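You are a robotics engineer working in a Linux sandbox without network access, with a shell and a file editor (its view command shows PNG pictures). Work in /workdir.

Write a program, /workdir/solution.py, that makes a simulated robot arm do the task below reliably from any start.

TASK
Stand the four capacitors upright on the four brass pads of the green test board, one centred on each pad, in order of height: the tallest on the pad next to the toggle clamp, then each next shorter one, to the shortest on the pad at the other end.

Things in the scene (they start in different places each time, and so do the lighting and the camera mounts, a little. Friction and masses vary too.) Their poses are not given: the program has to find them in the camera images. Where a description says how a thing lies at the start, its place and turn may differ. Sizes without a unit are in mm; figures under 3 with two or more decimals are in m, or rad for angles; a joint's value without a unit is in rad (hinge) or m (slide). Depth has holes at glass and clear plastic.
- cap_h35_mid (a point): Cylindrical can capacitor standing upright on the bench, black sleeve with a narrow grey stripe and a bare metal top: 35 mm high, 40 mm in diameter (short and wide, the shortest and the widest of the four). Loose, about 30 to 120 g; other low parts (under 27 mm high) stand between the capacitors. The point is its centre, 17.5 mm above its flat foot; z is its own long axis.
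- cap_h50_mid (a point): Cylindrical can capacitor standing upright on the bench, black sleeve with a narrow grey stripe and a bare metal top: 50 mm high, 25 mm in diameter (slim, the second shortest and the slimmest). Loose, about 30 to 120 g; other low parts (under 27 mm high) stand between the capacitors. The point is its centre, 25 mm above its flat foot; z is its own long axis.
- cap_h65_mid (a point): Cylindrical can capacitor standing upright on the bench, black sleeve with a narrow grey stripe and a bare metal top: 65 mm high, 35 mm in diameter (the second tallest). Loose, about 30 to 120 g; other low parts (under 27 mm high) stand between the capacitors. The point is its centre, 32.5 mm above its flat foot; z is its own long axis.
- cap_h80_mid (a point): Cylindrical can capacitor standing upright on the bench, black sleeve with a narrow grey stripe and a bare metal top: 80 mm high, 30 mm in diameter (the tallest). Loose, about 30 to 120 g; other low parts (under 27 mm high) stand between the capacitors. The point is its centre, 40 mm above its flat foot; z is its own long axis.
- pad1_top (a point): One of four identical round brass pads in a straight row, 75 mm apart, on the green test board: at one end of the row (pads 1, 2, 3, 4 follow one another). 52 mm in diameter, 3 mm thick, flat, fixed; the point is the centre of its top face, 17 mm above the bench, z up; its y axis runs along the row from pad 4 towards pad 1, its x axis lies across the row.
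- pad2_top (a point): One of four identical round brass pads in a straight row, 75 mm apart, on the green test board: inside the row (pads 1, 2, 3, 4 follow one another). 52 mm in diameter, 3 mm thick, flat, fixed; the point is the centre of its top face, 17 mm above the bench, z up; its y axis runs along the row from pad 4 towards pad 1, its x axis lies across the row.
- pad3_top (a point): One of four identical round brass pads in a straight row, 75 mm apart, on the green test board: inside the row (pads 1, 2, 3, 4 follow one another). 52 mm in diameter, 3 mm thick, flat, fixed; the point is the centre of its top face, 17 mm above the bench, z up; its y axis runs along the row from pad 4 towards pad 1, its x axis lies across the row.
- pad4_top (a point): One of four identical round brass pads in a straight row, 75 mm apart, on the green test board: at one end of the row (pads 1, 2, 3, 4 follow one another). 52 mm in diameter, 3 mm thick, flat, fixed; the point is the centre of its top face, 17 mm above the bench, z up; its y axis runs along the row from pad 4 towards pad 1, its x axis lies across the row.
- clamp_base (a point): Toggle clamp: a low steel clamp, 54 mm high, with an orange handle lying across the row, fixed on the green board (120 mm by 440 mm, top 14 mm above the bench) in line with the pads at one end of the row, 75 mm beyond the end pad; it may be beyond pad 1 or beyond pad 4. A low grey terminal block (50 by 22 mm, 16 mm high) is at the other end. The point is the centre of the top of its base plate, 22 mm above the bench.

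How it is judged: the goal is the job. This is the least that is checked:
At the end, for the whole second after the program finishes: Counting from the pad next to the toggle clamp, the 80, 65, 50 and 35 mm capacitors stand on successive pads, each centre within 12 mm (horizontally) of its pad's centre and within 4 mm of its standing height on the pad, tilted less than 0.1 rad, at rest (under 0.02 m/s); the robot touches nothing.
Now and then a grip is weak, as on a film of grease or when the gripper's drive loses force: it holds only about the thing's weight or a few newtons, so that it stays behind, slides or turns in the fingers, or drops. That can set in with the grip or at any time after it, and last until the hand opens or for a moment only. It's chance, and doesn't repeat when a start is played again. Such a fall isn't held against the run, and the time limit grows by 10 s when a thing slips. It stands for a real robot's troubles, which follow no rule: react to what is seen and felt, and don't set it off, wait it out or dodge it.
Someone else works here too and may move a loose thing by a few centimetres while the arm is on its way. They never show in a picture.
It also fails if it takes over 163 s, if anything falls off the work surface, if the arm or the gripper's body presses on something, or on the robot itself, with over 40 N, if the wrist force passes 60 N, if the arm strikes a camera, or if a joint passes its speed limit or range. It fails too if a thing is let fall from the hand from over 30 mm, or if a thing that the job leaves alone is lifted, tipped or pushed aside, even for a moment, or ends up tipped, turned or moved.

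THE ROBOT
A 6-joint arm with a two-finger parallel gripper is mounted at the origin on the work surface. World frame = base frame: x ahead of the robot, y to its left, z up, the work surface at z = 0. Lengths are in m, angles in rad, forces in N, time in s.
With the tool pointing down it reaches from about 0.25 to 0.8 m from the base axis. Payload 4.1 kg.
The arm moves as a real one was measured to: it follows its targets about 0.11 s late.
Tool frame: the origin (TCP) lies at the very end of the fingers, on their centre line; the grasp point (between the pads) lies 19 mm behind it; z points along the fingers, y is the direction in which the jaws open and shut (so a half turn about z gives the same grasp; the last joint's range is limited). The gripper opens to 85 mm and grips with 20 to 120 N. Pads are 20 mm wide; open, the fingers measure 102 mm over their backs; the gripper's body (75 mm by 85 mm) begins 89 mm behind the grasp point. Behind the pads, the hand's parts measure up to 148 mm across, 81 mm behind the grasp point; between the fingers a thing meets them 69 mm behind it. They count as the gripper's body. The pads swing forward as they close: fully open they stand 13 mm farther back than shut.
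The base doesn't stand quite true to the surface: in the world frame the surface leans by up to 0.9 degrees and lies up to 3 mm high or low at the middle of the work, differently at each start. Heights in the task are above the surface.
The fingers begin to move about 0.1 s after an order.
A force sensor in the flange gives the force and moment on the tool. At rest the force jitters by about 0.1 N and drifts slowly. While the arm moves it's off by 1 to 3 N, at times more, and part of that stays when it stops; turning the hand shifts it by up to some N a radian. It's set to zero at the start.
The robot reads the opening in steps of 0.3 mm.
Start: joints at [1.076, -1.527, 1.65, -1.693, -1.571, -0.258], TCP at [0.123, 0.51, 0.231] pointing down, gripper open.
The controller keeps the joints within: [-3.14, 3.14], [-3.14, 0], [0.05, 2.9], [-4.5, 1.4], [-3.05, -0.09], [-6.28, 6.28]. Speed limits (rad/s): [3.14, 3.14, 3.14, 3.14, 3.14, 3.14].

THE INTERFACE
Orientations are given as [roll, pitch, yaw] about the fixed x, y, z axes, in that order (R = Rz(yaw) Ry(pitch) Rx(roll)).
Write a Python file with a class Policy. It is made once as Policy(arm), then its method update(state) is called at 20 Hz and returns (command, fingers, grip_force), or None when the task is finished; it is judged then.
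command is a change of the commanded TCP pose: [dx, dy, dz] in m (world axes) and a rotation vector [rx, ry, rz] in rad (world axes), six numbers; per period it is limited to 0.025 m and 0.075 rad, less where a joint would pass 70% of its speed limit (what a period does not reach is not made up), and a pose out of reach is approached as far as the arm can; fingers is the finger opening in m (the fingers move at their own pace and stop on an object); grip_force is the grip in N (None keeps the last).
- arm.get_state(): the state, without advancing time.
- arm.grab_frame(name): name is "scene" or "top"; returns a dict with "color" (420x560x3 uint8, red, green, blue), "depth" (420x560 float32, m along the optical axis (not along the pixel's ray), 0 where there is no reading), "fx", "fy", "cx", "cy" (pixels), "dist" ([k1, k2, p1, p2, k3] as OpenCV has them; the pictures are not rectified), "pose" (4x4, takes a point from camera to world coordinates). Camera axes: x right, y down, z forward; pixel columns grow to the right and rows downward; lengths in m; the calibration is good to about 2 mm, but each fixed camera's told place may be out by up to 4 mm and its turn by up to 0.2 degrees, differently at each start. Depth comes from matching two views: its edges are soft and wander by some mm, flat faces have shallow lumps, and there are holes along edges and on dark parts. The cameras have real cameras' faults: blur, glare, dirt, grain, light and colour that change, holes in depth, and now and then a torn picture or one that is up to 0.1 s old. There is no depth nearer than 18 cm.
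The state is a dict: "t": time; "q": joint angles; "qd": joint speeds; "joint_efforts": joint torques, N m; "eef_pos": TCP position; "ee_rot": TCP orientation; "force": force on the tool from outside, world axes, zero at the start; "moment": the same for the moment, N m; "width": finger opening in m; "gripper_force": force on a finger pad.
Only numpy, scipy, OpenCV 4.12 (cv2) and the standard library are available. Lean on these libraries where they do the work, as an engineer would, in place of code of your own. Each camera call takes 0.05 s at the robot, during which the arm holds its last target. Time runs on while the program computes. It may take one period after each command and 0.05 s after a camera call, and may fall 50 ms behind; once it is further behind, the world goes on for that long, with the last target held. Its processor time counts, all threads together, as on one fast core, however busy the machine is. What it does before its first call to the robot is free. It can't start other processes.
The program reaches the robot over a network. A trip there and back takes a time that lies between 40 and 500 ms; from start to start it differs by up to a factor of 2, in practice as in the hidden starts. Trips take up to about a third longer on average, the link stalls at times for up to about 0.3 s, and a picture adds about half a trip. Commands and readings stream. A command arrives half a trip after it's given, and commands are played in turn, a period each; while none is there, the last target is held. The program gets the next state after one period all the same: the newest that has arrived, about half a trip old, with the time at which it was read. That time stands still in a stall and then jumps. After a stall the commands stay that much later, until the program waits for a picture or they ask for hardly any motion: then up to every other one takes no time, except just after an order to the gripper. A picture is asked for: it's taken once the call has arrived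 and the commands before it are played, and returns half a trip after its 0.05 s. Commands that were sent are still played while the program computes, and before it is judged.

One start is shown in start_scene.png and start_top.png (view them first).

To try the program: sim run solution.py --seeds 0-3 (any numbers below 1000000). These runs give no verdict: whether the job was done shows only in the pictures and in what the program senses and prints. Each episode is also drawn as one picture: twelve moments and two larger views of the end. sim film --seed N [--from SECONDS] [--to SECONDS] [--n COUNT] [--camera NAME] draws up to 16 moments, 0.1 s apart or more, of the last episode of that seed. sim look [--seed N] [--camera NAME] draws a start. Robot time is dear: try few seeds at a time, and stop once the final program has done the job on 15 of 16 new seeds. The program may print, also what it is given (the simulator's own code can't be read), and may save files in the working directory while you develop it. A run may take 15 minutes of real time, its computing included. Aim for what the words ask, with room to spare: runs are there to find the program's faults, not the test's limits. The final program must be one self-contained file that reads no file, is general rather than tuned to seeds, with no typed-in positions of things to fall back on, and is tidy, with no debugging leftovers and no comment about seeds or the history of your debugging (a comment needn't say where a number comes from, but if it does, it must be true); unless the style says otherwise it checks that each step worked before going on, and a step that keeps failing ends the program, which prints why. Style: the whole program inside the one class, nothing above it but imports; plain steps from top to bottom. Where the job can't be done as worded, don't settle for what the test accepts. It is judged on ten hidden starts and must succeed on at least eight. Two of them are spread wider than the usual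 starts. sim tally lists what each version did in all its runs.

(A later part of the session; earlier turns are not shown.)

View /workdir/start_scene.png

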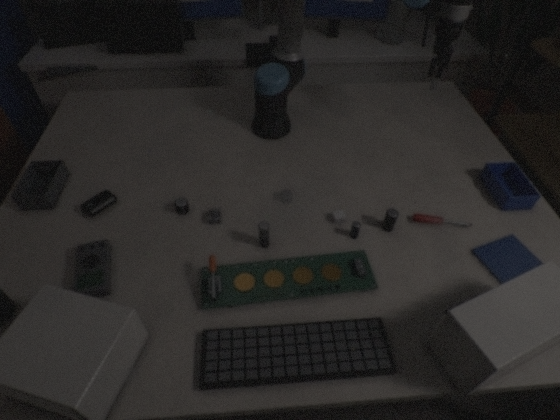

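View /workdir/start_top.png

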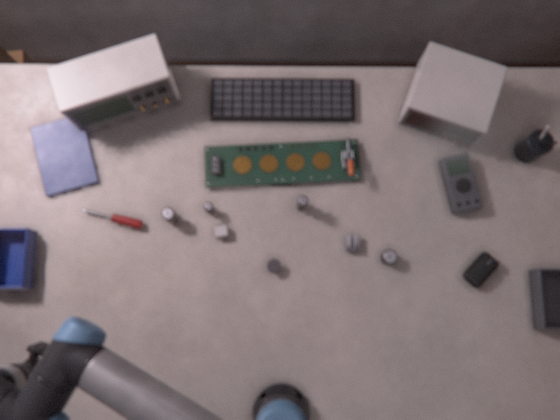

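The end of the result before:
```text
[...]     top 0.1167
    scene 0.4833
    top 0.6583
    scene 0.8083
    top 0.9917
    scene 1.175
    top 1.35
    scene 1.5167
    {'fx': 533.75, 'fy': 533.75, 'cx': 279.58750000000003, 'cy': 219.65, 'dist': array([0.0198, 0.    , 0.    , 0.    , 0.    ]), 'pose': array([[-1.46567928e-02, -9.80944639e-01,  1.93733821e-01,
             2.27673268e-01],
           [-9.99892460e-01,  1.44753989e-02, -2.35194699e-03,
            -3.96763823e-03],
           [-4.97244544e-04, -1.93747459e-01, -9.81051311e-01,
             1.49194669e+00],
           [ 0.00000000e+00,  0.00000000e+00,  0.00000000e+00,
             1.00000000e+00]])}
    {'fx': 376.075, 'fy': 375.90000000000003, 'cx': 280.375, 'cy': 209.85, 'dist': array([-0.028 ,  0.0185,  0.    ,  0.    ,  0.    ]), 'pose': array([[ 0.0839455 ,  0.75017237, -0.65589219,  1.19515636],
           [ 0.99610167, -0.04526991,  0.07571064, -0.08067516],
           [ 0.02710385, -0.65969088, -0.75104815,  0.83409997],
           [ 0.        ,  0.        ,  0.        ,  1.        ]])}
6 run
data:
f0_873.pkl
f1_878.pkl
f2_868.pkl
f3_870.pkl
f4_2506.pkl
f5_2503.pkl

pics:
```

```bash
cd /workdir; cat > v.py <<'E'
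import pickle,glob,numpy as np,cv2
def cloud(f):
    K=np.array([[f['fx'],0,f['cx']],[0,f['fy'],f['cy']],[0,0,1]])
    u,v=np.meshgrid(np.arange(560.),np.arange(420.))
    r=cv2.undistortPoints(np.dstack([u,v]).reshape(-1,1,2),K,np.array(f['dist'])).reshape(420,560,2)
    r=np.dstack([r,np.ones((420,560))])
    return (r*f['depth'][...,None])@f['pose'][:3,:3].T+f['pose'][:3,3]
if __name__=='__main__':
  for i,p in enumerate(sorted(glob.glob('data/f*'))):
    fr=pickle.load(open(p,'rb'))
    rows=[]
    for n,(y0,y1,x0,x1) in (('top',(110,310,130,430)),('scene',(140,340,130,430))):
        c=np.mean([f['color'] for f in fr[n]],0); c=np.clip(c*170/np.median(c[y0:y1,x0:x1]),0,255).astype('u1')[...,::-1]
        f=fr[n][0]; z=cloud(f)[...,2]
        h=cv2.applyColorMap(np.clip((z+.015)/.11*255,0,255).astype('u1'),cv2.COLORMAP_TURBO); h[f['depth']==0]=0
        rows.append(np.hstack([cv2.resize(a[y0:y1,x0:x1],None,fx=3,fy=3,interpolation=cv2.INTER_NEAREST) for a in (c,h)]))
    cv2.imwrite('pics/v%d.png'%i,np.vstack(rows))
E
python3 v.py
```

View /workdir/pics/v0.png

View /workdir/pics/v1.png

View /workdir/pics/v4.png

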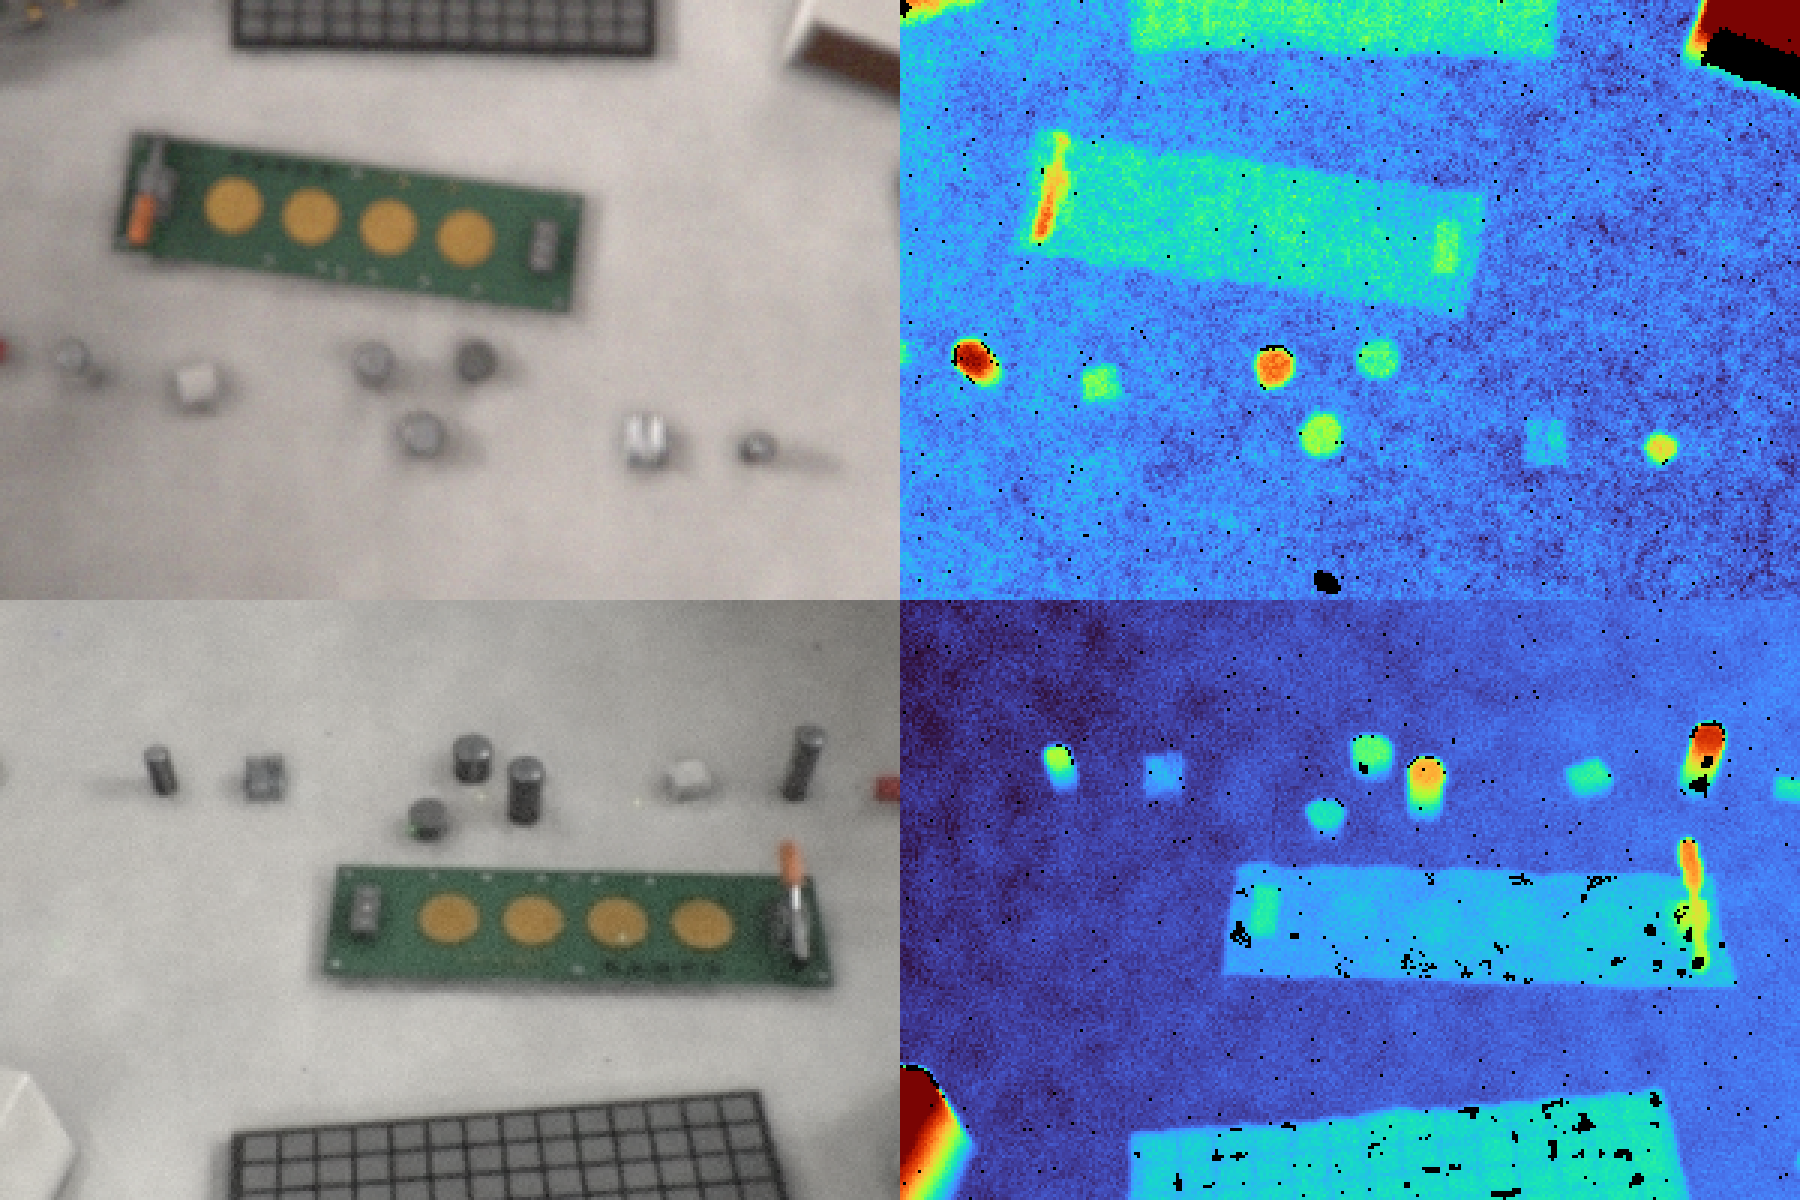

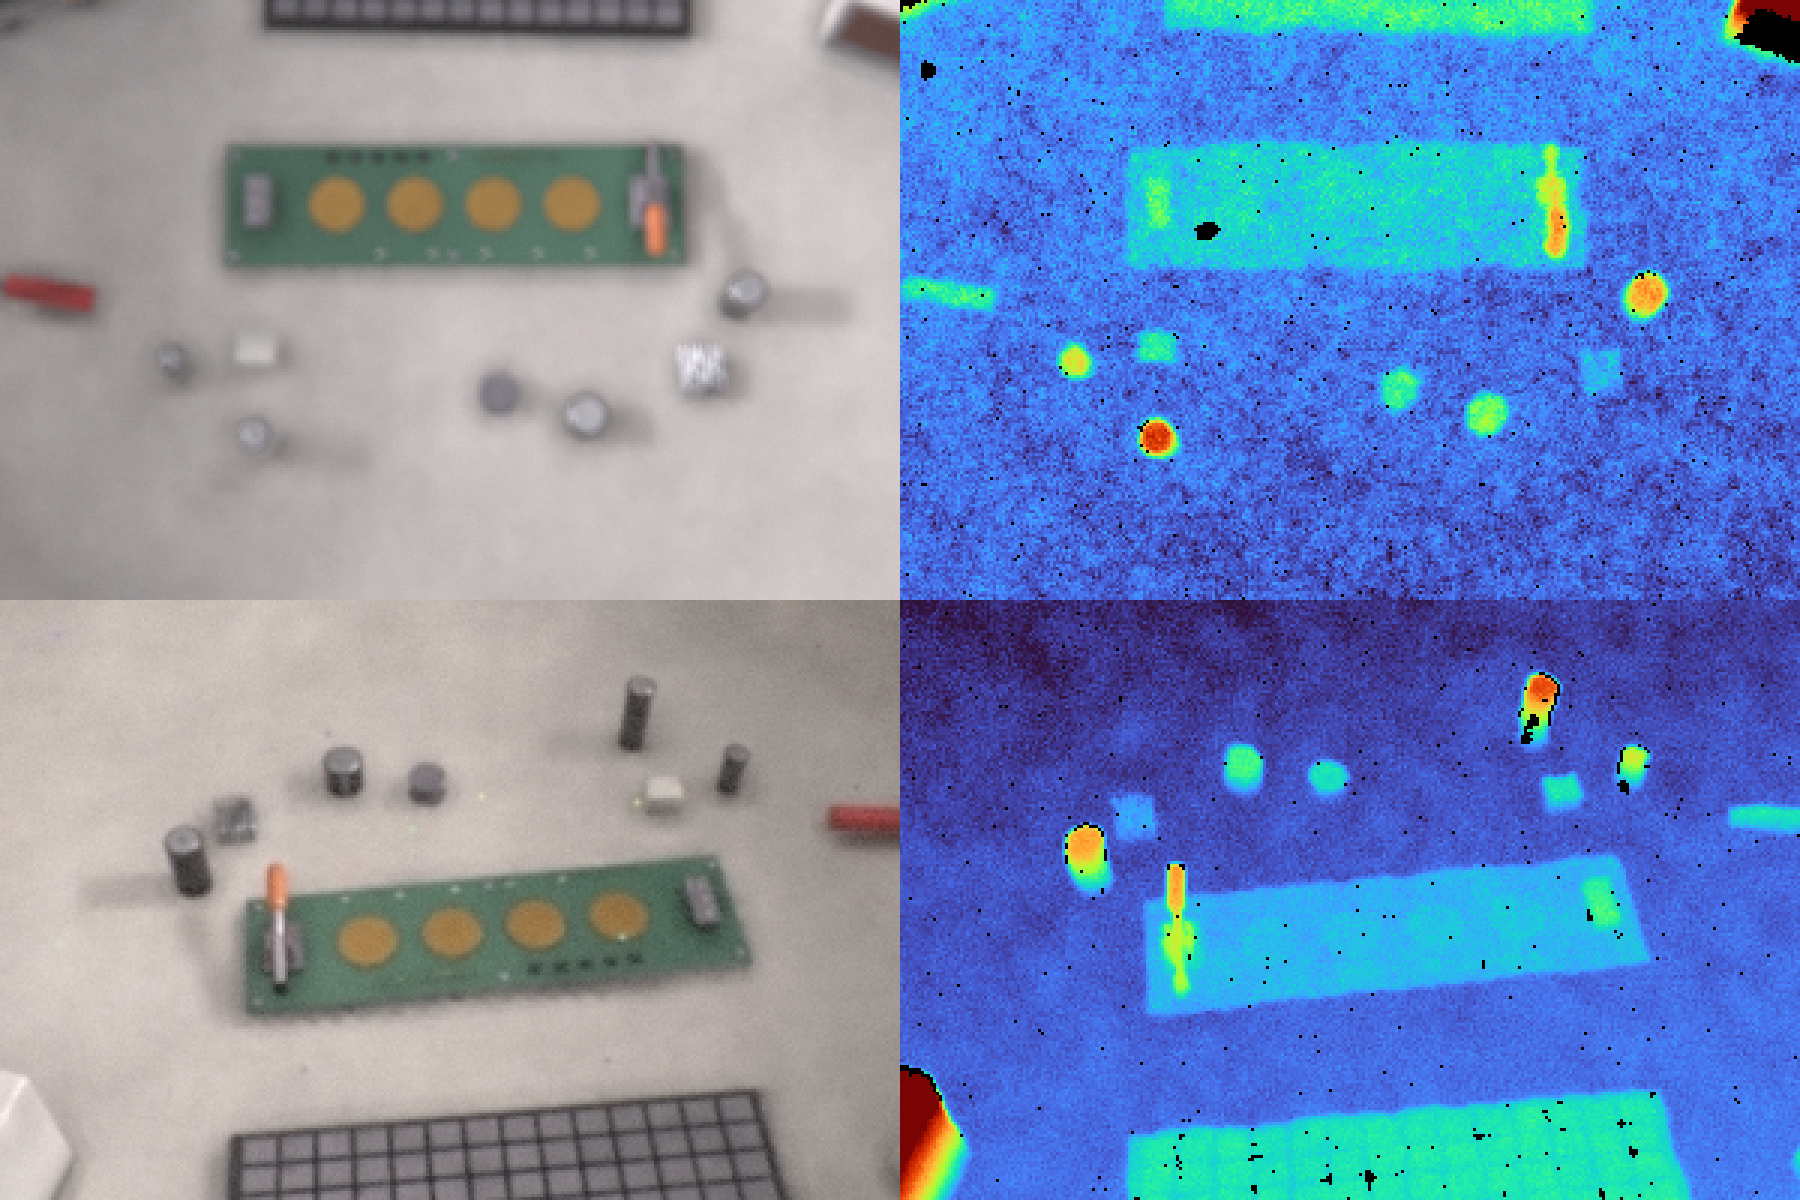

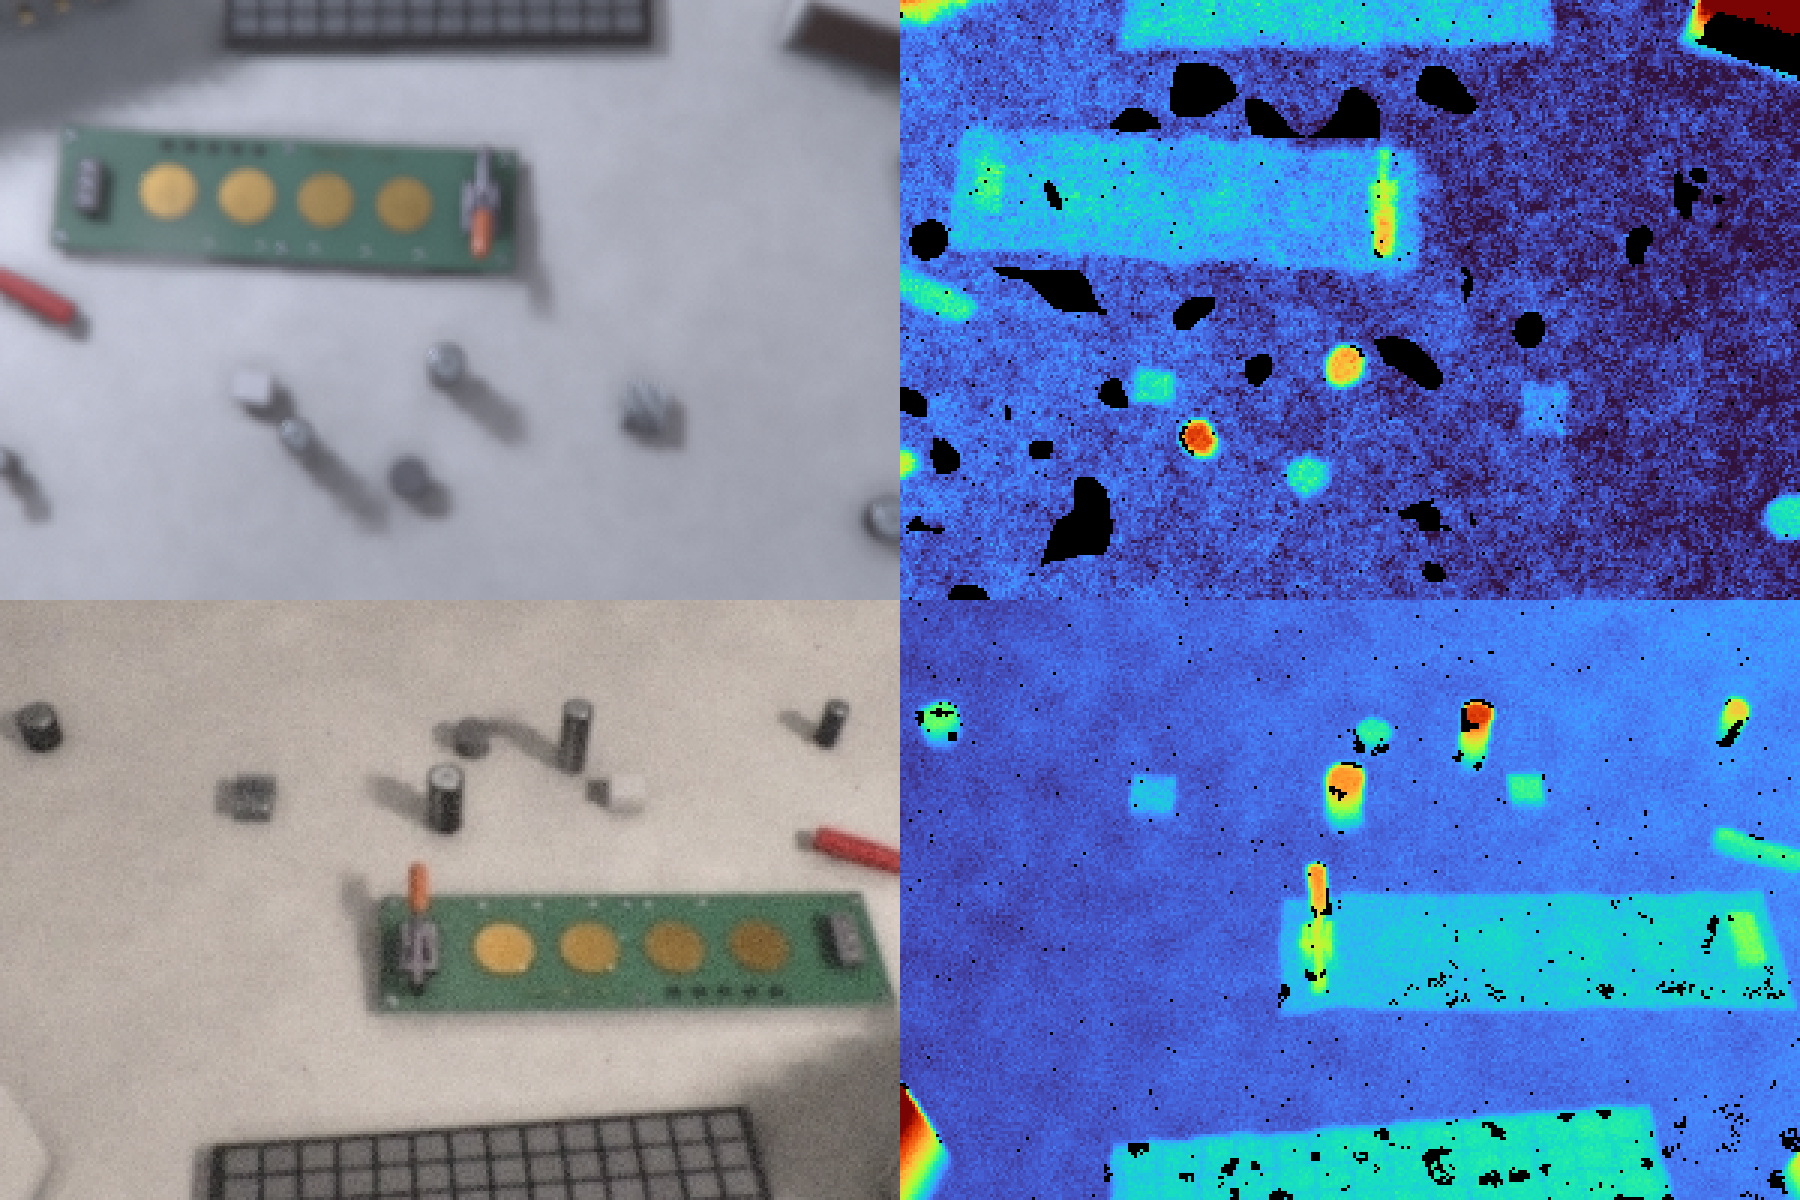

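```bash
cd /workdir; cat > a.py <<'E'
import pickle,glob,numpy as np,cv2
from v import cloud
np.set_printoptions(precision=4,suppress=True,linewidth=150)
ims=[]
for i,p in enumerate(sorted(glob.glob('data/f*'))):
    fr=pickle.load(open(p,'rb'))
    for n in fr:
        f=dict(fr[n][0]); D=np.array([g['depth'] for g in fr[n]]); D[D==0]=np.nan
        sd=np.nanmedian(np.nanstd(D,0,ddof=1)[150:300,150:400])
        f['depth']=np.nanmedian(D,0); P=cloud(f)
        m=(P[...,0]>.2)&(P[...,0]<.8)&(abs(P[...,1])<.5)&(abs(P[...,2])<.03)
        Q=P[m]; k=np.ones(len(Q),bool); A=np.c_[Q[:,0]-.5,Q[:,1],np.ones(len(Q))]
        for t in(.012,.008,.005,.004,.004):
            c=np.linalg.lstsq(A[k],Q[k,2],rcond=None)[0]; r=Q[:,2]-A@c; k=abs(r)<t
        H=P[...,2]-(c[0]*(P[...,0]-.5)+c[1]*P[...,1]+c[2])
        col=np.mean([g['color'] for g in fr[n]],0); col/=np.median(col[m],0)
        y=(col[...,1]-col[...,2])/(col.sum(2)+.01); rg=(col[...,0]-col[...,1])/(col.sum(2)+.01)
        mk=((y>.09)&(rg>0)&(rg<.2)).astype('u1')
        N,L,S,C=cv2.connectedComponentsWithStats(mk)
        f['depth']=np.ones((420,560)); R=cloud(f)-f['pose'][:3,3]; o=f['pose'][:3,3]
        t=(c[0]*(o[0]-.5)+c[1]*o[1]+c[2]+.017-o[2])/(R[...,2]-c[0]*R[...,0]-c[1]*R[...,1]); W=o+R*t[...,None]
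        pads=np.array(sorted([[*W[L==j].mean(0)[:2],np.nanmedian(H[L==j]),S[j,4]] for j in range(1,N) if 150<S[j,4]<450 and .5<W[L==j].mean(0)[0]<.8],key=lambda a:a[1]))
        print(i,n,'sd %.4f'%sd,'holes',np.isnan(D[0]).mean().round(3),np.isnan(D).all(0).mean().round(3),'plane',c,'res %.4f'%r[k].std(),len(pads),pads.mean(0),np.diff(pads[:,:2],axis=0).mean(0))
        if i in(0,4,5):
            h=cv2.applyColorMap(np.clip((np.nan_to_num(H)+.01)/.1*255,0,255).astype('u1'),cv2.COLORMAP_TURBO); h[np.isnan(H)]=0; ims.append(h)
cv2.imwrite('pics/a.png',np.vstack([np.hstack(ims[0::2]),np.hstack(ims[1::2])]))
E
python3 -W ignore a.py
```

View /workdir/pics/a.png

```text
0 top sd 0.0036 holes 0.035 0.019 plane [0.0059 0.01   0.0027] res 0.0019 4 [  0.6349   0.088    0.0164 292.25  ] [0.0094 0.0744]
0 scene sd 0.0019 holes 0.06 0.014 plane [ 0.0033  0.0144 -0.0047] res 0.0012 4 [  0.6286   0.0908   0.0167 262.75  ] [0.0092 0.0747]
1 top sd 0.0036 holes 0.035 0.019 plane [0.0145 0.0023 0.0002] res 0.0019 4 [  0.6302   0.0153   0.0159 251.25  ] [-0.0017  0.075 ]
1 scene sd 0.0019 holes 0.052 0.015 plane [ 0.0164  0.003  -0.0049] res 0.0012 4 [  0.6305   0.0179   0.0166 217.5   ] [-0.0024  0.0748]
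2 top sd 0.0035 holes 0.032 0.018 plane [-0.0004  0.0097  0.0049] res 0.0019 4 [  0.6462  -0.0917   0.0161 248.75  ] [0.0126 0.0724]
2 scene sd 0.0019 holes 0.048 0.016 plane [-0.004   0.0108  0.0105] res 0.0012 4 [  0.6419  -0.092    0.0168 216.    ] [0.0106 0.0738]
3 top sd 0.0036 holes 0.054 0.018 plane [-0.014   0.0031 -0.0026] res 0.0020 4 [  0.6838  -0.0146   0.0164 254.    ] [-0.0101  0.0742]
3 scene sd 0.0019 holes 0.064 0.015 plane [-0.0119  0.0013 -0.001 ] res 0.0012 4 [  0.6897  -0.0225   0.0168 291.75  ] [-0.0099  0.074 ]
4 top sd 0.0036 holes 0.062 0.018 plane [ 0.0003  0.0138 -0.006 ] res 0.0019 4 [  0.6516   0.1474   0.0164 248.75  ] [0.0055 0.0753]
4 scene sd 0.0019 holes 0.064 0.015 plane [-0.0026  0.012  -0.0009] res 0.0012 4 [  0.6507   0.1453   0.0167 239.    ] [0.0046 0.0748]
5 top sd 0.0036 holes 0.037 0.019 plane [-0.0113 -0.0029  0.0045] res 0.0019 4 [  0.5595   0.0345   0.017  265.5   ] [0.0096 0.074 ]
5 scene sd 0.0019 holes 0.068 0.015 plane [-0.011  -0.0018  0.0053] res 0.0012 4 [  0.5622   0.0367   0.0169 197.75  ] [0.009  0.0743]
```

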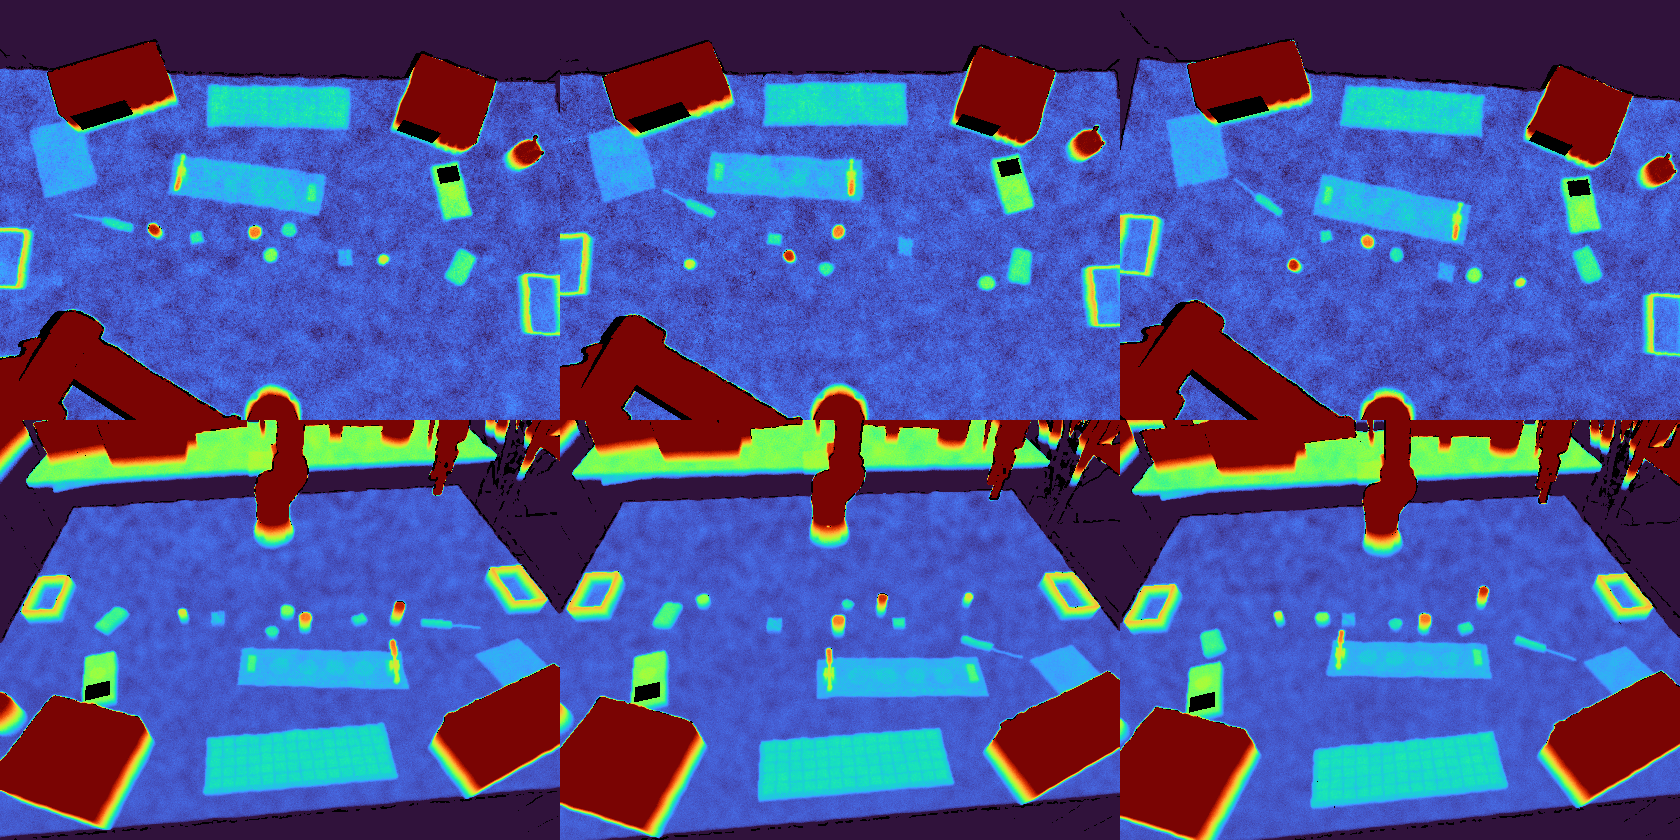

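```bash
cd /workdir; cat > solution.py <<'E'
from types import SimpleNamespace

import cv2
import numpy as np
from scipy.optimize import minimize
from scipy.spatial.transform import Rotation


class Policy:
    """Stands four capacitors on the test board's pads, the tallest next to the clamp.

    All poses are in the bench frame: the world frame, levelled so that the bench is z = 0.
    The steps are generators that yield one command per period; run() is the whole job.
    """

    CAPS = ((0.080, 0.030), (0.065, 0.035), (0.050, 0.025), (0.035, 0.040))  # height, diameter
    PAD_PITCH, PAD_RADIUS, PAD_TOP = 0.075, 0.026, 0.017
    BOARD_HALF, BOARD_TOP = (0.220, 0.060), 0.014
    REACH = (0.25, 0.80)
    UP = np.array([0.0, 0.0, 1.0])

    PERIOD = 0.05
    GRIP_FORCE = 25.0
    TOUCH_FORCE = 6.0
    TRAVEL_HEIGHT = 0.16    # of the fingertips, with an empty hand
    PLACED_WITHIN = 0.006
    MAX_MISFIT = 0.35
    MAX_TRIES = 5

    class Failed(Exception):
        """A step did not work."""

    def __init__(self, arm):
        self.arm = arm
        self.steps = self.run()
        self.opening = 0.085
        self.board = None

    def update(self, state):
        self.state = state
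        return next(self.steps, None)

    # ------------------------------------------------------------------ the job

    def run(self):
        try:
            self.calibrate()
        except self.Failed as why:
            print(f"Giving up: {why}.")
            return
        self.position, self.rotation = self.home = self.measured_pose()
        tries = [0] * len(self.CAPS)
        while True:
            caps = self.survey()
            todo = [i for i, cap in enumerate(caps) if not self.is_placed(cap, self.pads[i])]
            if not todo:
                print("Done: all four capacitors stand on their pads.")
                return
            i = todo[0]
            name = f"{self.CAPS[i][0] * 1000:.0f} mm capacitor"
            tries[i] += 1
            if tries[i] > self.MAX_TRIES:
                print(f"Giving up: the {name} is not on its pad after {self.MAX_TRIES} tries.")
                return
            try:
                if caps[i] is None:
                    raise self.Failed("it is not to be seen")
                yield from self.pick(caps[i])
                yield from self.place(caps[i], self.pads[i])
            except self.Failed as why:
                print(f"The {name}, try {tries[i]}: {why}.")
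            yield from self.park()

    def is_placed(self, cap, pad):
        return (cap is not None and cap.upright
                and np.linalg.norm(cap.centre[:2] - pad[:2]) < self.PLACED_WITHIN)

    def pick(self, cap):
        self.obstacles = self.obstacle_points(self.views["top"], cap)
        grasp = np.r_[cap.centre[:2], cap.floor + max(cap.length - 0.038, 0.010)]
        across = self.yaw_across_view(grasp)
        yaw, opening = self.choose_grasp(grasp, cap, cap.floor, across, (0.040, 0.028, 0.018))
        hover = np.r_[grasp[:2], max(self.tallest_along(grasp, grasp, 0.09), cap.floor + cap.length) + 0.025]
        self.opening = opening
        yield from self.travel(hover, self.pointing_down(across))

        view = self.look("scene")
        now = self.fit_cylinder([view], cap)
        if now.misfit > self.MAX_MISFIT or np.linalg.norm(now.centre - cap.centre) > 0.006:
            raise self.Failed("it was moved")
        around = self.obstacle_points(view, now)
        around = around[around[:, 2] < hover[2] - 0.015]
        if self.clearance(around, grasp, yaw, opening, cap.floor) < 0.002:
            raise self.Failed("something was moved into the fingers' way")

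        yield from self.move(hover, self.pointing_down(yaw))
        if (yield from self.lower(grasp[2], lead=0.012)):
            raise self.Failed("the fingers met something on the way down")
        yield from self.grip(cap)
        self.above_foot = grasp[2] - cap.floor

    def place(self, cap, pad):
        target = pad + self.UP * self.above_foot
        yaw, opening = self.choose_grasp(target, cap, pad[2], self.yaw(), (0.020, 0.012))
        height = max(self.tallest_along(self.position, pad, 0.06), pad[2]) + self.above_foot + 0.030
        yield from self.move(np.r_[self.position[:2], height], self.rotation, 0.15, held=cap)
        yield from self.move(np.r_[target[:2], height], self.pointing_down(yaw), 0.25, held=cap)
        view = self.look("scene")
        yield from self.lower(target[2] + 0.010, lead=0.008)
        if not (yield from self.lower(target[2] - 0.006, lead=0.003)):
            print("no touch")
        yield from self.release(opening)

    def park(self):
        self.opening = max(self.opening, self.state["width"])
        yield from self.travel(*self.home)

    # ------------------------------------------------------------------ planning

    def yaw_across_view(self, point):
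        """The yaw at which the scene camera looks in between the fingers."""
        sight = point - self.views["scene"].origin
        return np.arctan2(sight[1], sight[0])

    def choose_grasp(self, tip, cap, floor, wanted_yaw, gaps):
        """Yaw and opening that leave the hand room: as wide, and as near the wanted yaw, as can be."""
        yaws = wanted_yaw + np.radians(np.arange(-90, 90, 10))
        options = []
        for gap in gaps:
            for yaw in yaws:
                room = self.clearance(self.obstacles, tip, yaw, cap.diameter + gap, floor)
                merit = min(room, 0.015) + 0.3 * gap - 0.002 * abs(yaw - wanted_yaw)
                if room > 0.003:
                    options.append((merit, yaw, cap.diameter + gap))
        if not options:
            raise self.Failed("there is no room for the fingers")
        return max(options)[1:]

    def clearance(self, points, tip, yaw, opening, floor):
        """Sideways gap between the points and the hand, pointing down with its fingertips at tip."""
        near = (np.abs(points[:, :2] - tip[:2]).max(axis=1) < 0.12) & (points[:, 2] > floor + 0.007)
        local = np.abs(Rotation.from_euler("z", -yaw).apply(points[near] - tip)[:, :2])
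        above_tip = points[near, 2] - tip[2]
        gap = 0.05
        # Pads, linkage and body: where each begins above the tips, half its thickness and width.
        for start, half in ((0.0, (0.011, opening / 2 + 0.010)),
                            (0.035, (0.019, opening / 2 + 0.025)),
                            (0.060, (0.020, 0.074)),
                            (0.105, (0.040, 0.074))):
            outside = np.maximum(local[above_tip > start - 0.008] - half, 0.0)
            gap = np.linalg.norm(outside, axis=1).min(initial=gap)
        return gap

    def tallest_along(self, start, end, radius):
        """Height of the tallest obstacle within radius of the line from start to end."""
        line, offsets = (end - start)[:2], self.obstacles[:, :2] - start[:2]
        share = np.clip(offsets @ line / (line @ line + 1e-9), 0.0, 1.0)
        near = np.linalg.norm(offsets - np.outer(share, line), axis=1) < radius
        return self.obstacles[near, 2].max(initial=0.0)

    # ------------------------------------------------------------------ moving

    def measured_pose(self):
        to_bench = self.bench_tilt.inv()
        return (to_bench.apply(self.state["eef_pos"] - self.bench_origin),
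                to_bench * Rotation.from_euler("xyz", self.state["ee_rot"]))

    def yaw(self):
        x_axis = self.rotation.apply([1.0, 0.0, 0.0])
        return np.arctan2(x_axis[1], x_axis[0])

    def pointing_down(self, yaw):
        """Tool orientation for this yaw or its half turn, whichever is nearer to the one at home."""
        home_yaw = self.home[1].as_euler("xyz")[2]
        yaw = self.yaw() + (yaw - self.yaw() + np.pi / 2) % np.pi - np.pi / 2
        return Rotation.from_euler("xyz", [np.pi, 0.0, yaw])

    def command(self, position, rotation):
        """The command that takes the target to this pose in one period."""
        shift, turn = position - self.position, (rotation * self.rotation.inv()).as_rotvec()
        self.position, self.rotation = position, rotation
        return self.bench_tilt.apply([shift, turn]).ravel(), self.opening, self.GRIP_FORCE

    def wait(self, seconds):
        for _ in range(round(seconds / self.PERIOD)):
            yield self.command(self.position, self.rotation)

    def move(self, position, rotation, speed=0.25, held=None, swing=False, settle=True):
        """Goes smoothly to a pose: in a straight line, or swinging around the base."""
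        start, start_rotation = self.position, self.rotation
        turn = (rotation * start_rotation.inv()).as_rotvec()
        sweep = np.arctan2(position[1], position[0]) - np.arctan2(start[1], start[0]) if swing else 0.0
        end = Rotation.from_euler("z", -sweep).apply(position)
        length = np.hypot(np.linalg.norm(end - start), sweep * np.linalg.norm(start[:2] + end[:2]) / 2)
        seconds = np.pi / 2 * max(length / speed, np.linalg.norm(turn) / 1.2, abs(sweep) / 1.0,
                                  np.sqrt(length) * 1.2)
        count = int(np.ceil(seconds / self.PERIOD))
        for share in (1 - np.cos(np.linspace(0.0, np.pi, count + 1)[1:])) / 2:
            point = Rotation.from_euler("z", sweep * share).apply(start + (end - start) * share)
            yield self.command(point, Rotation.from_rotvec(turn * share) * start_rotation)
            if held:
                self.check_held(held)
        if settle:
            yield from self.settle()

    def settle(self):
        """Waits for the arm to arrive."""
        for _ in range(round(2.0 / self.PERIOD)):
            position, rotation = self.measured_pose()
            if (np.linalg.norm(position - self.position) < 0.001
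                    and (rotation * self.rotation.inv()).magnitude() < 0.01):
                return
            yield from self.wait(self.PERIOD)
        self.position, self.rotation = self.measured_pose()
        raise self.Failed("the arm did not get there")

    def travel(self, position, rotation):
        """Takes the empty hand up, over everything on the bench, and down to a pose."""
        if self.position[2] < self.TRAVEL_HEIGHT:
            yield from self.move(np.r_[self.position[:2], self.TRAVEL_HEIGHT], self.rotation, settle=False)
        above = np.r_[position[:2], max(position[2], self.TRAVEL_HEIGHT)]
        yield from self.move(above, rotation, 0.45, swing=True, settle=False)
        yield from self.move(position, rotation)

    def lower(self, height, lead):
        """Goes straight down to a height or until something is felt; tells whether it was.

        The target stays within lead of the arm, which bounds the push however late the link is.
        """
        unloaded = self.state["force"]
        for _ in range(round(10.0 / self.PERIOD)):
            position, _ = self.measured_pose()
            if self.state["force"][2] - unloaded[2] > self.TOUCH_FORCE:
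                yield self.command(np.r_[self.position[:2], position[2]], self.rotation)
                return True
            if position[2] < height + 0.0007:
                return False
            step = np.clip(self.position[2] - max(height, position[2] - lead), 0.0, lead / 5)
            yield self.command(self.position - self.UP * step, self.rotation)
        raise self.Failed("the arm did not get down")

    def set_fingers(self, opening):
        """Moves the fingers and waits for them to stop."""
        self.opening = opening
        yield from self.wait(0.4)
        since, width = self.state["t"], self.state["width"]
        while self.state["t"] - since < 0.25:
            yield from self.wait(self.PERIOD)
            if abs(self.state["width"] - width) > 0.0005:
                since, width = self.state["t"], self.state["width"]

    def grip(self, cap):
        yield from self.set_fingers(0.0)
        if abs(self.state["width"] - cap.diameter) > 0.004:
            width = self.state["width"]
            yield from self.set_fingers(cap.diameter + 0.025)
            raise self.Failed(f"the fingers closed to {width * 1000:.0f} mm")

    def check_held(self, cap):
        if self.state["width"] < cap.diameter - 0.006:
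            raise self.Failed("it slipped out of the fingers")

    def release(self, opening):
        yield from self.set_fingers(opening)

    # ------------------------------------------------------------------ seeing

    def capture(self, name, count):
        """The first of count frames, with their mean colour and median depth (NaN where none has any)."""
        frames = [self.arm.grab_frame(name) for _ in range(count)]
        depths = np.sort([np.where(f["depth"] > 0, f["depth"], np.nan) for f in frames], axis=0)
        valid = np.isfinite(depths).sum(axis=0, keepdims=True)
        depth = np.take_along_axis(depths, np.vstack([(valid - 1) // 2, valid // 2]), axis=0).mean(axis=0)
        color = np.mean([f["color"] for f in frames], axis=0, dtype=np.float32)
        return dict(frames[0], depth=depth, color=color)

    def make_view(self, camera, frame):
        """A picture with each pixel's ray and point, and the height of the bench or board behind it."""
        points = camera.origin + camera.rays * frame["depth"][..., None]
        return SimpleNamespace(**vars(camera), color=frame["color"], points=points)

    def look(self, name, count=3):
        return self.make_view(self.cameras[name], self.capture(name, count))

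    def calibrate(self):
        """Finds the bench, the pads and the clamp, and brings both cameras to their mean opinion."""
        self.cameras, tilts, origins, rows, frames = {}, [], [], [], {}
        for name in ("top", "scene"):
            for attempt in range(self.MAX_TRIES):
                frames[name] = self.capture(name, 4)
                camera, tilt, origin = self.level_camera(frames[name])
                row = self.find_pads(self.make_view(camera, frames[name]))
                if row is not None:
                    break
            else:
                raise self.Failed(f"the {name} camera shows no row of four brass pads")
            self.cameras[name] = camera
            tilts.append(tilt)
            origins.append(origin)
            rows.append(row)
        self.bench_tilt, self.bench_origin = Rotation.concatenate(tilts).mean(), np.mean(origins, axis=0)
        self.board_centre = np.mean(rows, axis=(0, 1))
        along = np.linspace(-1.5, 1.5, 4) @ np.mean(rows, axis=0)
        along /= np.linalg.norm(along)
        self.board_axes = np.array([along, np.cross(self.UP, along)])
        for camera, row in zip(self.cameras.values(), rows):
            camera.origin = camera.origin + self.board_centre - row.mean(axis=0)
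            camera.floor = self.floor_at(self.rays_at_height(camera, self.BOARD_TOP))

        points = self.make_view(self.cameras["top"], frames["top"]).points
        tall = (points[points[..., 2] > 0.040] - self.board_centre) @ self.board_axes.T
        ends = [np.all(np.abs(tall - (side * 2.5 * self.PAD_PITCH, 0.0)) < (0.025, 0.055), axis=1).sum()
                for side in (1, -1)]
        if max(ends) < 3 * min(ends) + 20:
            raise self.Failed("the clamp is at neither end of the row")
        to_clamp = along if ends[0] > ends[1] else -along
        self.pads = self.board_centre + np.outer(np.linspace(1.5, -1.5, 4) * self.PAD_PITCH, to_clamp)

    def level_camera(self, frame):
        """The camera's rays over the bench as it sees it, and that bench's tilt and origin in the world."""
        rows, columns = frame["depth"].shape
        pixels = np.dstack(np.meshgrid(np.arange(columns), np.arange(rows))).astype(np.float32)
        matrix = np.array([[frame["fx"], 0, frame["cx"]], [0, frame["fy"], frame["cy"]], [0, 0, 1]])
        ideal = cv2.undistortPoints(pixels.reshape(-1, 1, 2), matrix, np.asarray(frame["dist"]))
        rays = cv2.convertPointsToHomogeneous(ideal).reshape(rows, columns, 3) @ frame["pose"][:3, :3].T
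        eye = frame["pose"][:3, 3]

        points = (eye + rays * frame["depth"][..., None])[::2, ::2]
        points = points[self.in_reach(points) & (np.abs(points[..., 2]) < 0.03)]
        terms = np.c_[points[:, :2], np.ones(len(points))]
        plane = np.array([0.0, 0.0, np.median(points[:, 2])])
        for band in (0.015, 0.008, 0.005, 0.004, 0.004):
            flat = np.abs(terms @ plane - points[:, 2]) < band
            plane = np.linalg.lstsq(terms[flat], points[flat, 2], rcond=None)[0]
        tilt, origin = Rotation.from_rotvec([plane[1], -plane[0], 0.0]), self.UP * plane[2]
        camera = SimpleNamespace(origin=tilt.inv().apply(eye - origin), rays=rays @ tilt.as_matrix())
        return camera, tilt, origin

    def in_reach(self, points, margin=0.0):
        radius = np.hypot(points[..., 0], points[..., 1])
        return (points[..., 0] > 0) & (radius > self.REACH[0] - margin) & (radius < self.REACH[1] + margin)

    def rays_at_height(self, camera, height):
        return camera.origin + camera.rays * ((height - camera.origin[2]) / camera.rays[..., 2:])

    def floor_at(self, points):
        on_board = np.all(np.abs((points - self.board_centre) @ self.board_axes.T) < self.BOARD_HALF, axis=-1)
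        return on_board * self.BOARD_TOP

    def find_pads(self, view):
        """The centres of the four pads, from right to left, or None."""
        height = view.points[..., 2]
        color = view.color / np.median(view.color[self.in_reach(view.points) & (np.abs(height) < 0.005)], axis=0)
        color = cv2.GaussianBlur(color, (0, 0), 1.0)
        brass = (color[..., 0] - color[..., 2]) / (color.sum(axis=2) + 0.01)
        level = self.rays_at_height(view, self.PAD_TOP)
        low = ~(np.abs(height - self.PAD_TOP) > 0.010) & self.in_reach(level, 0.05)
        for threshold in (0.12, 0.08, 0.16, 0.05):
            mask = ((brass > threshold) & low).astype(np.uint8)
            centres = []
            for outline in cv2.findContours(mask, cv2.RETR_EXTERNAL, cv2.CHAIN_APPROX_NONE)[0]:
                if len(outline) >= 20:
                    rim = level[outline[:, 0, 1], outline[:, 0, 0], :2].astype(np.float32)
                    centre, size, _ = cv2.fitEllipse(rim)
                    if np.allclose(size, 2 * self.PAD_RADIUS, atol=0.010):
                        centres.append([*centre, self.PAD_TOP])
            if len(centres) == 4:
                row = np.array(sorted(centres, key=lambda centre: centre[1]))
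                steps = np.diff(row, axis=0)
                pitch = self.PAD_PITCH * steps.mean(axis=0) / np.linalg.norm(steps.mean(axis=0))
                if np.allclose(steps, pitch, atol=0.005):
                    return row
        return None

    def survey(self):
        """Looks at the bench with the arm out of the way; returns each capacitor, or None for one not found."""
        self.views = {name: self.look(name) for name in self.cameras}
        views, top = list(self.views.values()), self.views["top"]
        height = cv2.medianBlur(np.nan_to_num(top.points[..., 2]).astype(np.float32), 3)
        height = cv2.GaussianBlur(height, (0, 0), 1.2)
        is_peak = (height == cv2.dilate(height, np.ones((9, 9)))) & (height > 0.018) & self.in_reach(top.points)
        peaks = np.c_[top.points[is_peak][:, :2], height[is_peak]]
        return [self.find_cap(views, peaks, *size) for size in self.CAPS]

    def find_cap(self, views, peaks, length, diameter):
        fits = []
        for peak in peaks:
            floor = self.floor_at(peak) and self.PAD_TOP
            if abs(peak[2] - floor - length) < 0.008:
                guess = SimpleNamespace(length=length, diameter=diameter, upright=True, floor=floor,
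                                        centre=np.r_[peak[:2], floor + length / 2], axis=self.UP)
                fits.append(self.fit_cylinder(views, guess))
        best = min(fits, key=lambda fit: fit.misfit, default=None)
        return best if best and best.misfit < self.MAX_MISFIT else None

    def window(self, view, cap, margin):
        """The rectangle of pixels that shows the capacitor and a margin around it."""
        sight = cap.centre - view.origin
        rays = view.rays[::4, ::4]
        miss = np.linalg.norm(np.cross(rays, sight), axis=2) / np.linalg.norm(rays, axis=2)
        near = miss < np.hypot(cap.length, cap.diameter) / 2 + margin
        x, y, width, height = 4 * np.array(cv2.boundingRect(near.astype(np.uint8)))
        return np.s_[y:y + height, x:x + width]

    def render(self, origin, rays, cap):
        """The height at which each ray meets the capacitor; NaN where it misses."""
        eye = origin - cap.centre
        eye_along, ray_along = eye @ cap.axis, rays @ cap.axis
        a = np.einsum("ijk,ijk->ij", rays, rays) - ray_along ** 2
        b = rays @ eye - ray_along * eye_along
        c = eye @ eye - eye_along ** 2 - cap.diameter ** 2 / 4
        with np.errstate(invalid="ignore", divide="ignore"):
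            root = np.sqrt(b * b - a * c)
            middle, half = -eye_along / ray_along, cap.length / 2 / np.abs(ray_along)
            enter, leave = np.maximum((-b - root) / a, middle - half), np.minimum((-b + root) / a, middle + half)
        return np.where(enter < leave, origin[2] + enter * rays[..., 2], np.nan)

    def fit_cylinder(self, views, guess):
        """Shifts the guess until its rendered heights match the views; misfit is from 0 (exact) to 1."""
        windows = [self.window(view, guess, 0.025) for view in views]

        def shifted(change):
            return SimpleNamespace(**{**vars(guess), "centre": guess.centre + np.r_[change[:2], 0.0]})

        def compare(cap):
            for view, window in zip(views, windows):
                model = self.render(view.origin, view.rays[window], cap)
                soft = cv2.GaussianBlur(np.fmax(model, view.floor[window]), (0, 0), 0.8)
                yield np.minimum(((view.points[window][..., 2] - soft) / 0.010) ** 2, 1.0), np.isfinite(model)

        def cost(change):
            return sum(np.nansum(errors) for errors, _ in compare(shifted(change)))

        simplex = np.vstack([np.zeros(2), 0.006 * np.eye(2)])
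        best = minimize(cost, simplex[0], method="Nelder-Mead",
                        options=dict(initial_simplex=simplex, xatol=0.0003, fatol=np.inf, maxfev=150))
        cap = shifted(best.x)
        errors = np.concatenate([errors[cv2.dilate(hit.astype(np.uint8), np.ones((7, 7))) > 0]
                                 for errors, hit in compare(cap)])
        errors = errors[np.isfinite(errors)]
        cap.misfit = errors.mean() if len(errors) > 50 else 1.0
        return cap

    def obstacle_points(self, view, cap):
        """What the view shows above the bench, without the capacitor, the arm and blurred edges."""
        height = np.nan_to_num(view.points[..., 2]).astype(np.float32)
        smooth = cv2.medianBlur(height, 3)
        edge = cv2.morphologyEx(smooth, cv2.MORPH_GRADIENT, np.ones((3, 3))) > 0.025
        own = cv2.dilate(np.isfinite(self.render(view.origin, view.rays, cap)).astype(np.uint8), np.ones((7, 7)))
        keep = (smooth > 0.008) & (smooth < 0.125) & ~edge & (own == 0) & (np.abs(height - smooth) < 0.006)
        return np.c_[view.points[keep][:, :2], smooth[keep]]
E
cat > off.py <<'E'
import pickle,glob,numpy as np,time,sys
from solution import Policy
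np.set_printoptions(precision=4,suppress=True,linewidth=150)
class Arm:
    def __init__(s,fr): s.fr=fr; s.i=0
    def grab_frame(s,n): s.i+=1; return s.fr[n][s.i%4]
class P(Policy):
    def fit_cylinder(s,v,g):
        c=super().fit_cylinder(v,g); s.log.append(c); return c
for p in sorted(glob.glob('data/f*')):
    q=P(Arm(pickle.load(open(p,'rb')))); q.log=[]; t=time.process_time(); q.calibrate(); t1=time.process_time(); caps=q.survey(); t2=time.process_time()
    print(p,'cal %.2f survey %.2f'%(t1-t,t2-t1),q.pads[0],q.pads[3],len(q.log))
    log=list(q.log)
    for c in caps:
        if c is None: print('NONE');continue
        oth=[l.misfit for l in log if l.length==c.length and np.linalg.norm(l.centre-c.centre)>.01]
        a=q.fit_cylinder([q.views['top']],c); b=q.fit_cylinder([q.views['scene']],c)
        print('  ',c.centre,'%.2f'%c.misfit,'next %.2f'%min(oth+[1]),'top %.2f scene %.2f'%(a.misfit,b.misfit),((a.centre-b.centre)*1000).round(1))
E
OMP_NUM_THREADS=1 OPENBLAS_NUM_THREADS=1 python3 off.py
```

```text
data/f0_873.pkl cal 0.31 survey 0.45 [0.6455 0.2013 0.017 ] [ 0.618 -0.022  0.017] 22
   [0.4831 0.3331 0.04  ] 0.14 next 1.00 top 0.15 scene 0.07 [2.  0.7 0. ]
   [0.487  0.0618 0.0325] 0.15 next 1.00 top 0.21 scene 0.08 [ 1.3 -1.1  0. ]
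   [ 0.418  -0.2955  0.025 ] 0.11 next 0.41 top 0.14 scene 0.04 [1.7 0.6 0. ]
   [0.4251 0.0156 0.0175] 0.09 next 0.38 top 0.14 scene 0.03 [2.4 1.2 0. ]
data/f1_878.pkl cal 0.33 survey 0.47 [ 0.6336 -0.0959  0.017 ] [0.6273 0.1291 0.017 ] 22
   [0.3973 0.189  0.04  ] 0.18 next 1.00 top 0.23 scene 0.09 [ 3.4 -0.3  0. ]
   [ 0.5427 -0.2547  0.0325] 0.10 next 1.00 top 0.15 scene 0.07 [0. 0. 0.]
   [0.4676 0.2724 0.025 ] 0.12 next 0.42 top 0.16 scene 0.07 [-1.3  1.1  0. ]
   [ 0.4292 -0.1106  0.0175] 0.10 next 0.37 top 0.13 scene 0.05 [1.1 0.9 0. ]
data/f2_868.pkl cal 0.33 survey 0.42 [0.6601 0.0203 0.017 ] [ 0.6264 -0.2022  0.017 ] 21
   [0.5045 0.3014 0.04  ] 0.14 next 1.00 top 0.18 scene 0.05 [2.4 1.4 0. ]
   [0.4836 0.1821 0.0325] 0.14 next 1.00 top 0.16 scene 0.10 [0.4 1.  0. ]
   [ 0.4561 -0.1693  0.025 ] 0.12 next 0.42 top 0.17 scene 0.08 [-1.2 -0.3  0. ]
   [ 0.4569 -0.0312  0.0175] 0.12 next 0.52 top 0.14 scene 0.07 [-1.3 -2.   0. ]
data/f3_870.pkl cal 0.34 survey 0.42 [0.6713 0.093  0.017 ] [ 0.7015 -0.1299  0.017 ] 23
   [0.54   0.2872 0.04  ] 0.17 next 1.00 top 0.22 scene 0.10 [3.3 0.5 0. ]
   [ 0.4185 -0.2811  0.0325] 0.18 next 1.00 top 0.22 scene 0.07 [ 0.3 -2.1  0. ]
   [0.5422 0.1295 0.025 ] 0.12 next 0.43 top 0.15 scene 0.06 [-0.6  1.5  0. ]
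   [ 0.5219 -0.0481  0.0175] 0.11 next 0.31 top 0.14 scene 0.06 [0.4 2.2 0. ]
data/f4_2506.pkl cal 0.35 survey 0.63 [0.6432 0.0343 0.017 ] [0.6586 0.2587 0.017 ] 26
   [0.4139 0.131  0.04  ] 0.17 next 1.00 top 0.18 scene 0.15 [1.7 0.1 0. ]
   [ 0.4805 -0.0041  0.0325] 0.13 next 1.00 top 0.21 scene 0.04 [0.6 1.6 0. ]
   [0.3979 0.403  0.025 ] 0.13 next 0.45 top 0.18 scene 0.05 [ 3.1 -0.9  0. ]
   [ 0.3365 -0.4091  0.0175] 0.09 next 0.36 top 0.12 scene 0.04 [-1.8 -2.4  0. ]
data/f5_2503.pkl cal 0.25 survey 0.52 [ 0.5466 -0.0759  0.017 ] [0.5747 0.1473 0.017 ] 23
   [0.3734 0.2844 0.04  ] 0.18 next 1.00 top 0.19 scene 0.06 [4.1 1.3 0. ]
   [0.4558 0.093  0.0325] 0.15 next 1.00 top 0.19 scene 0.10 [1.5 0.1 0. ]
   [ 0.3798 -0.3368  0.025 ] 0.19 next 0.44 top 0.15 scene 0.06 [-2.8  3.1  0. ]
   [ 0.3889 -0.2079  0.0175] 0.08 next 0.35 top 0.11 scene 0.05 [0.7 1.3 0. ]
```

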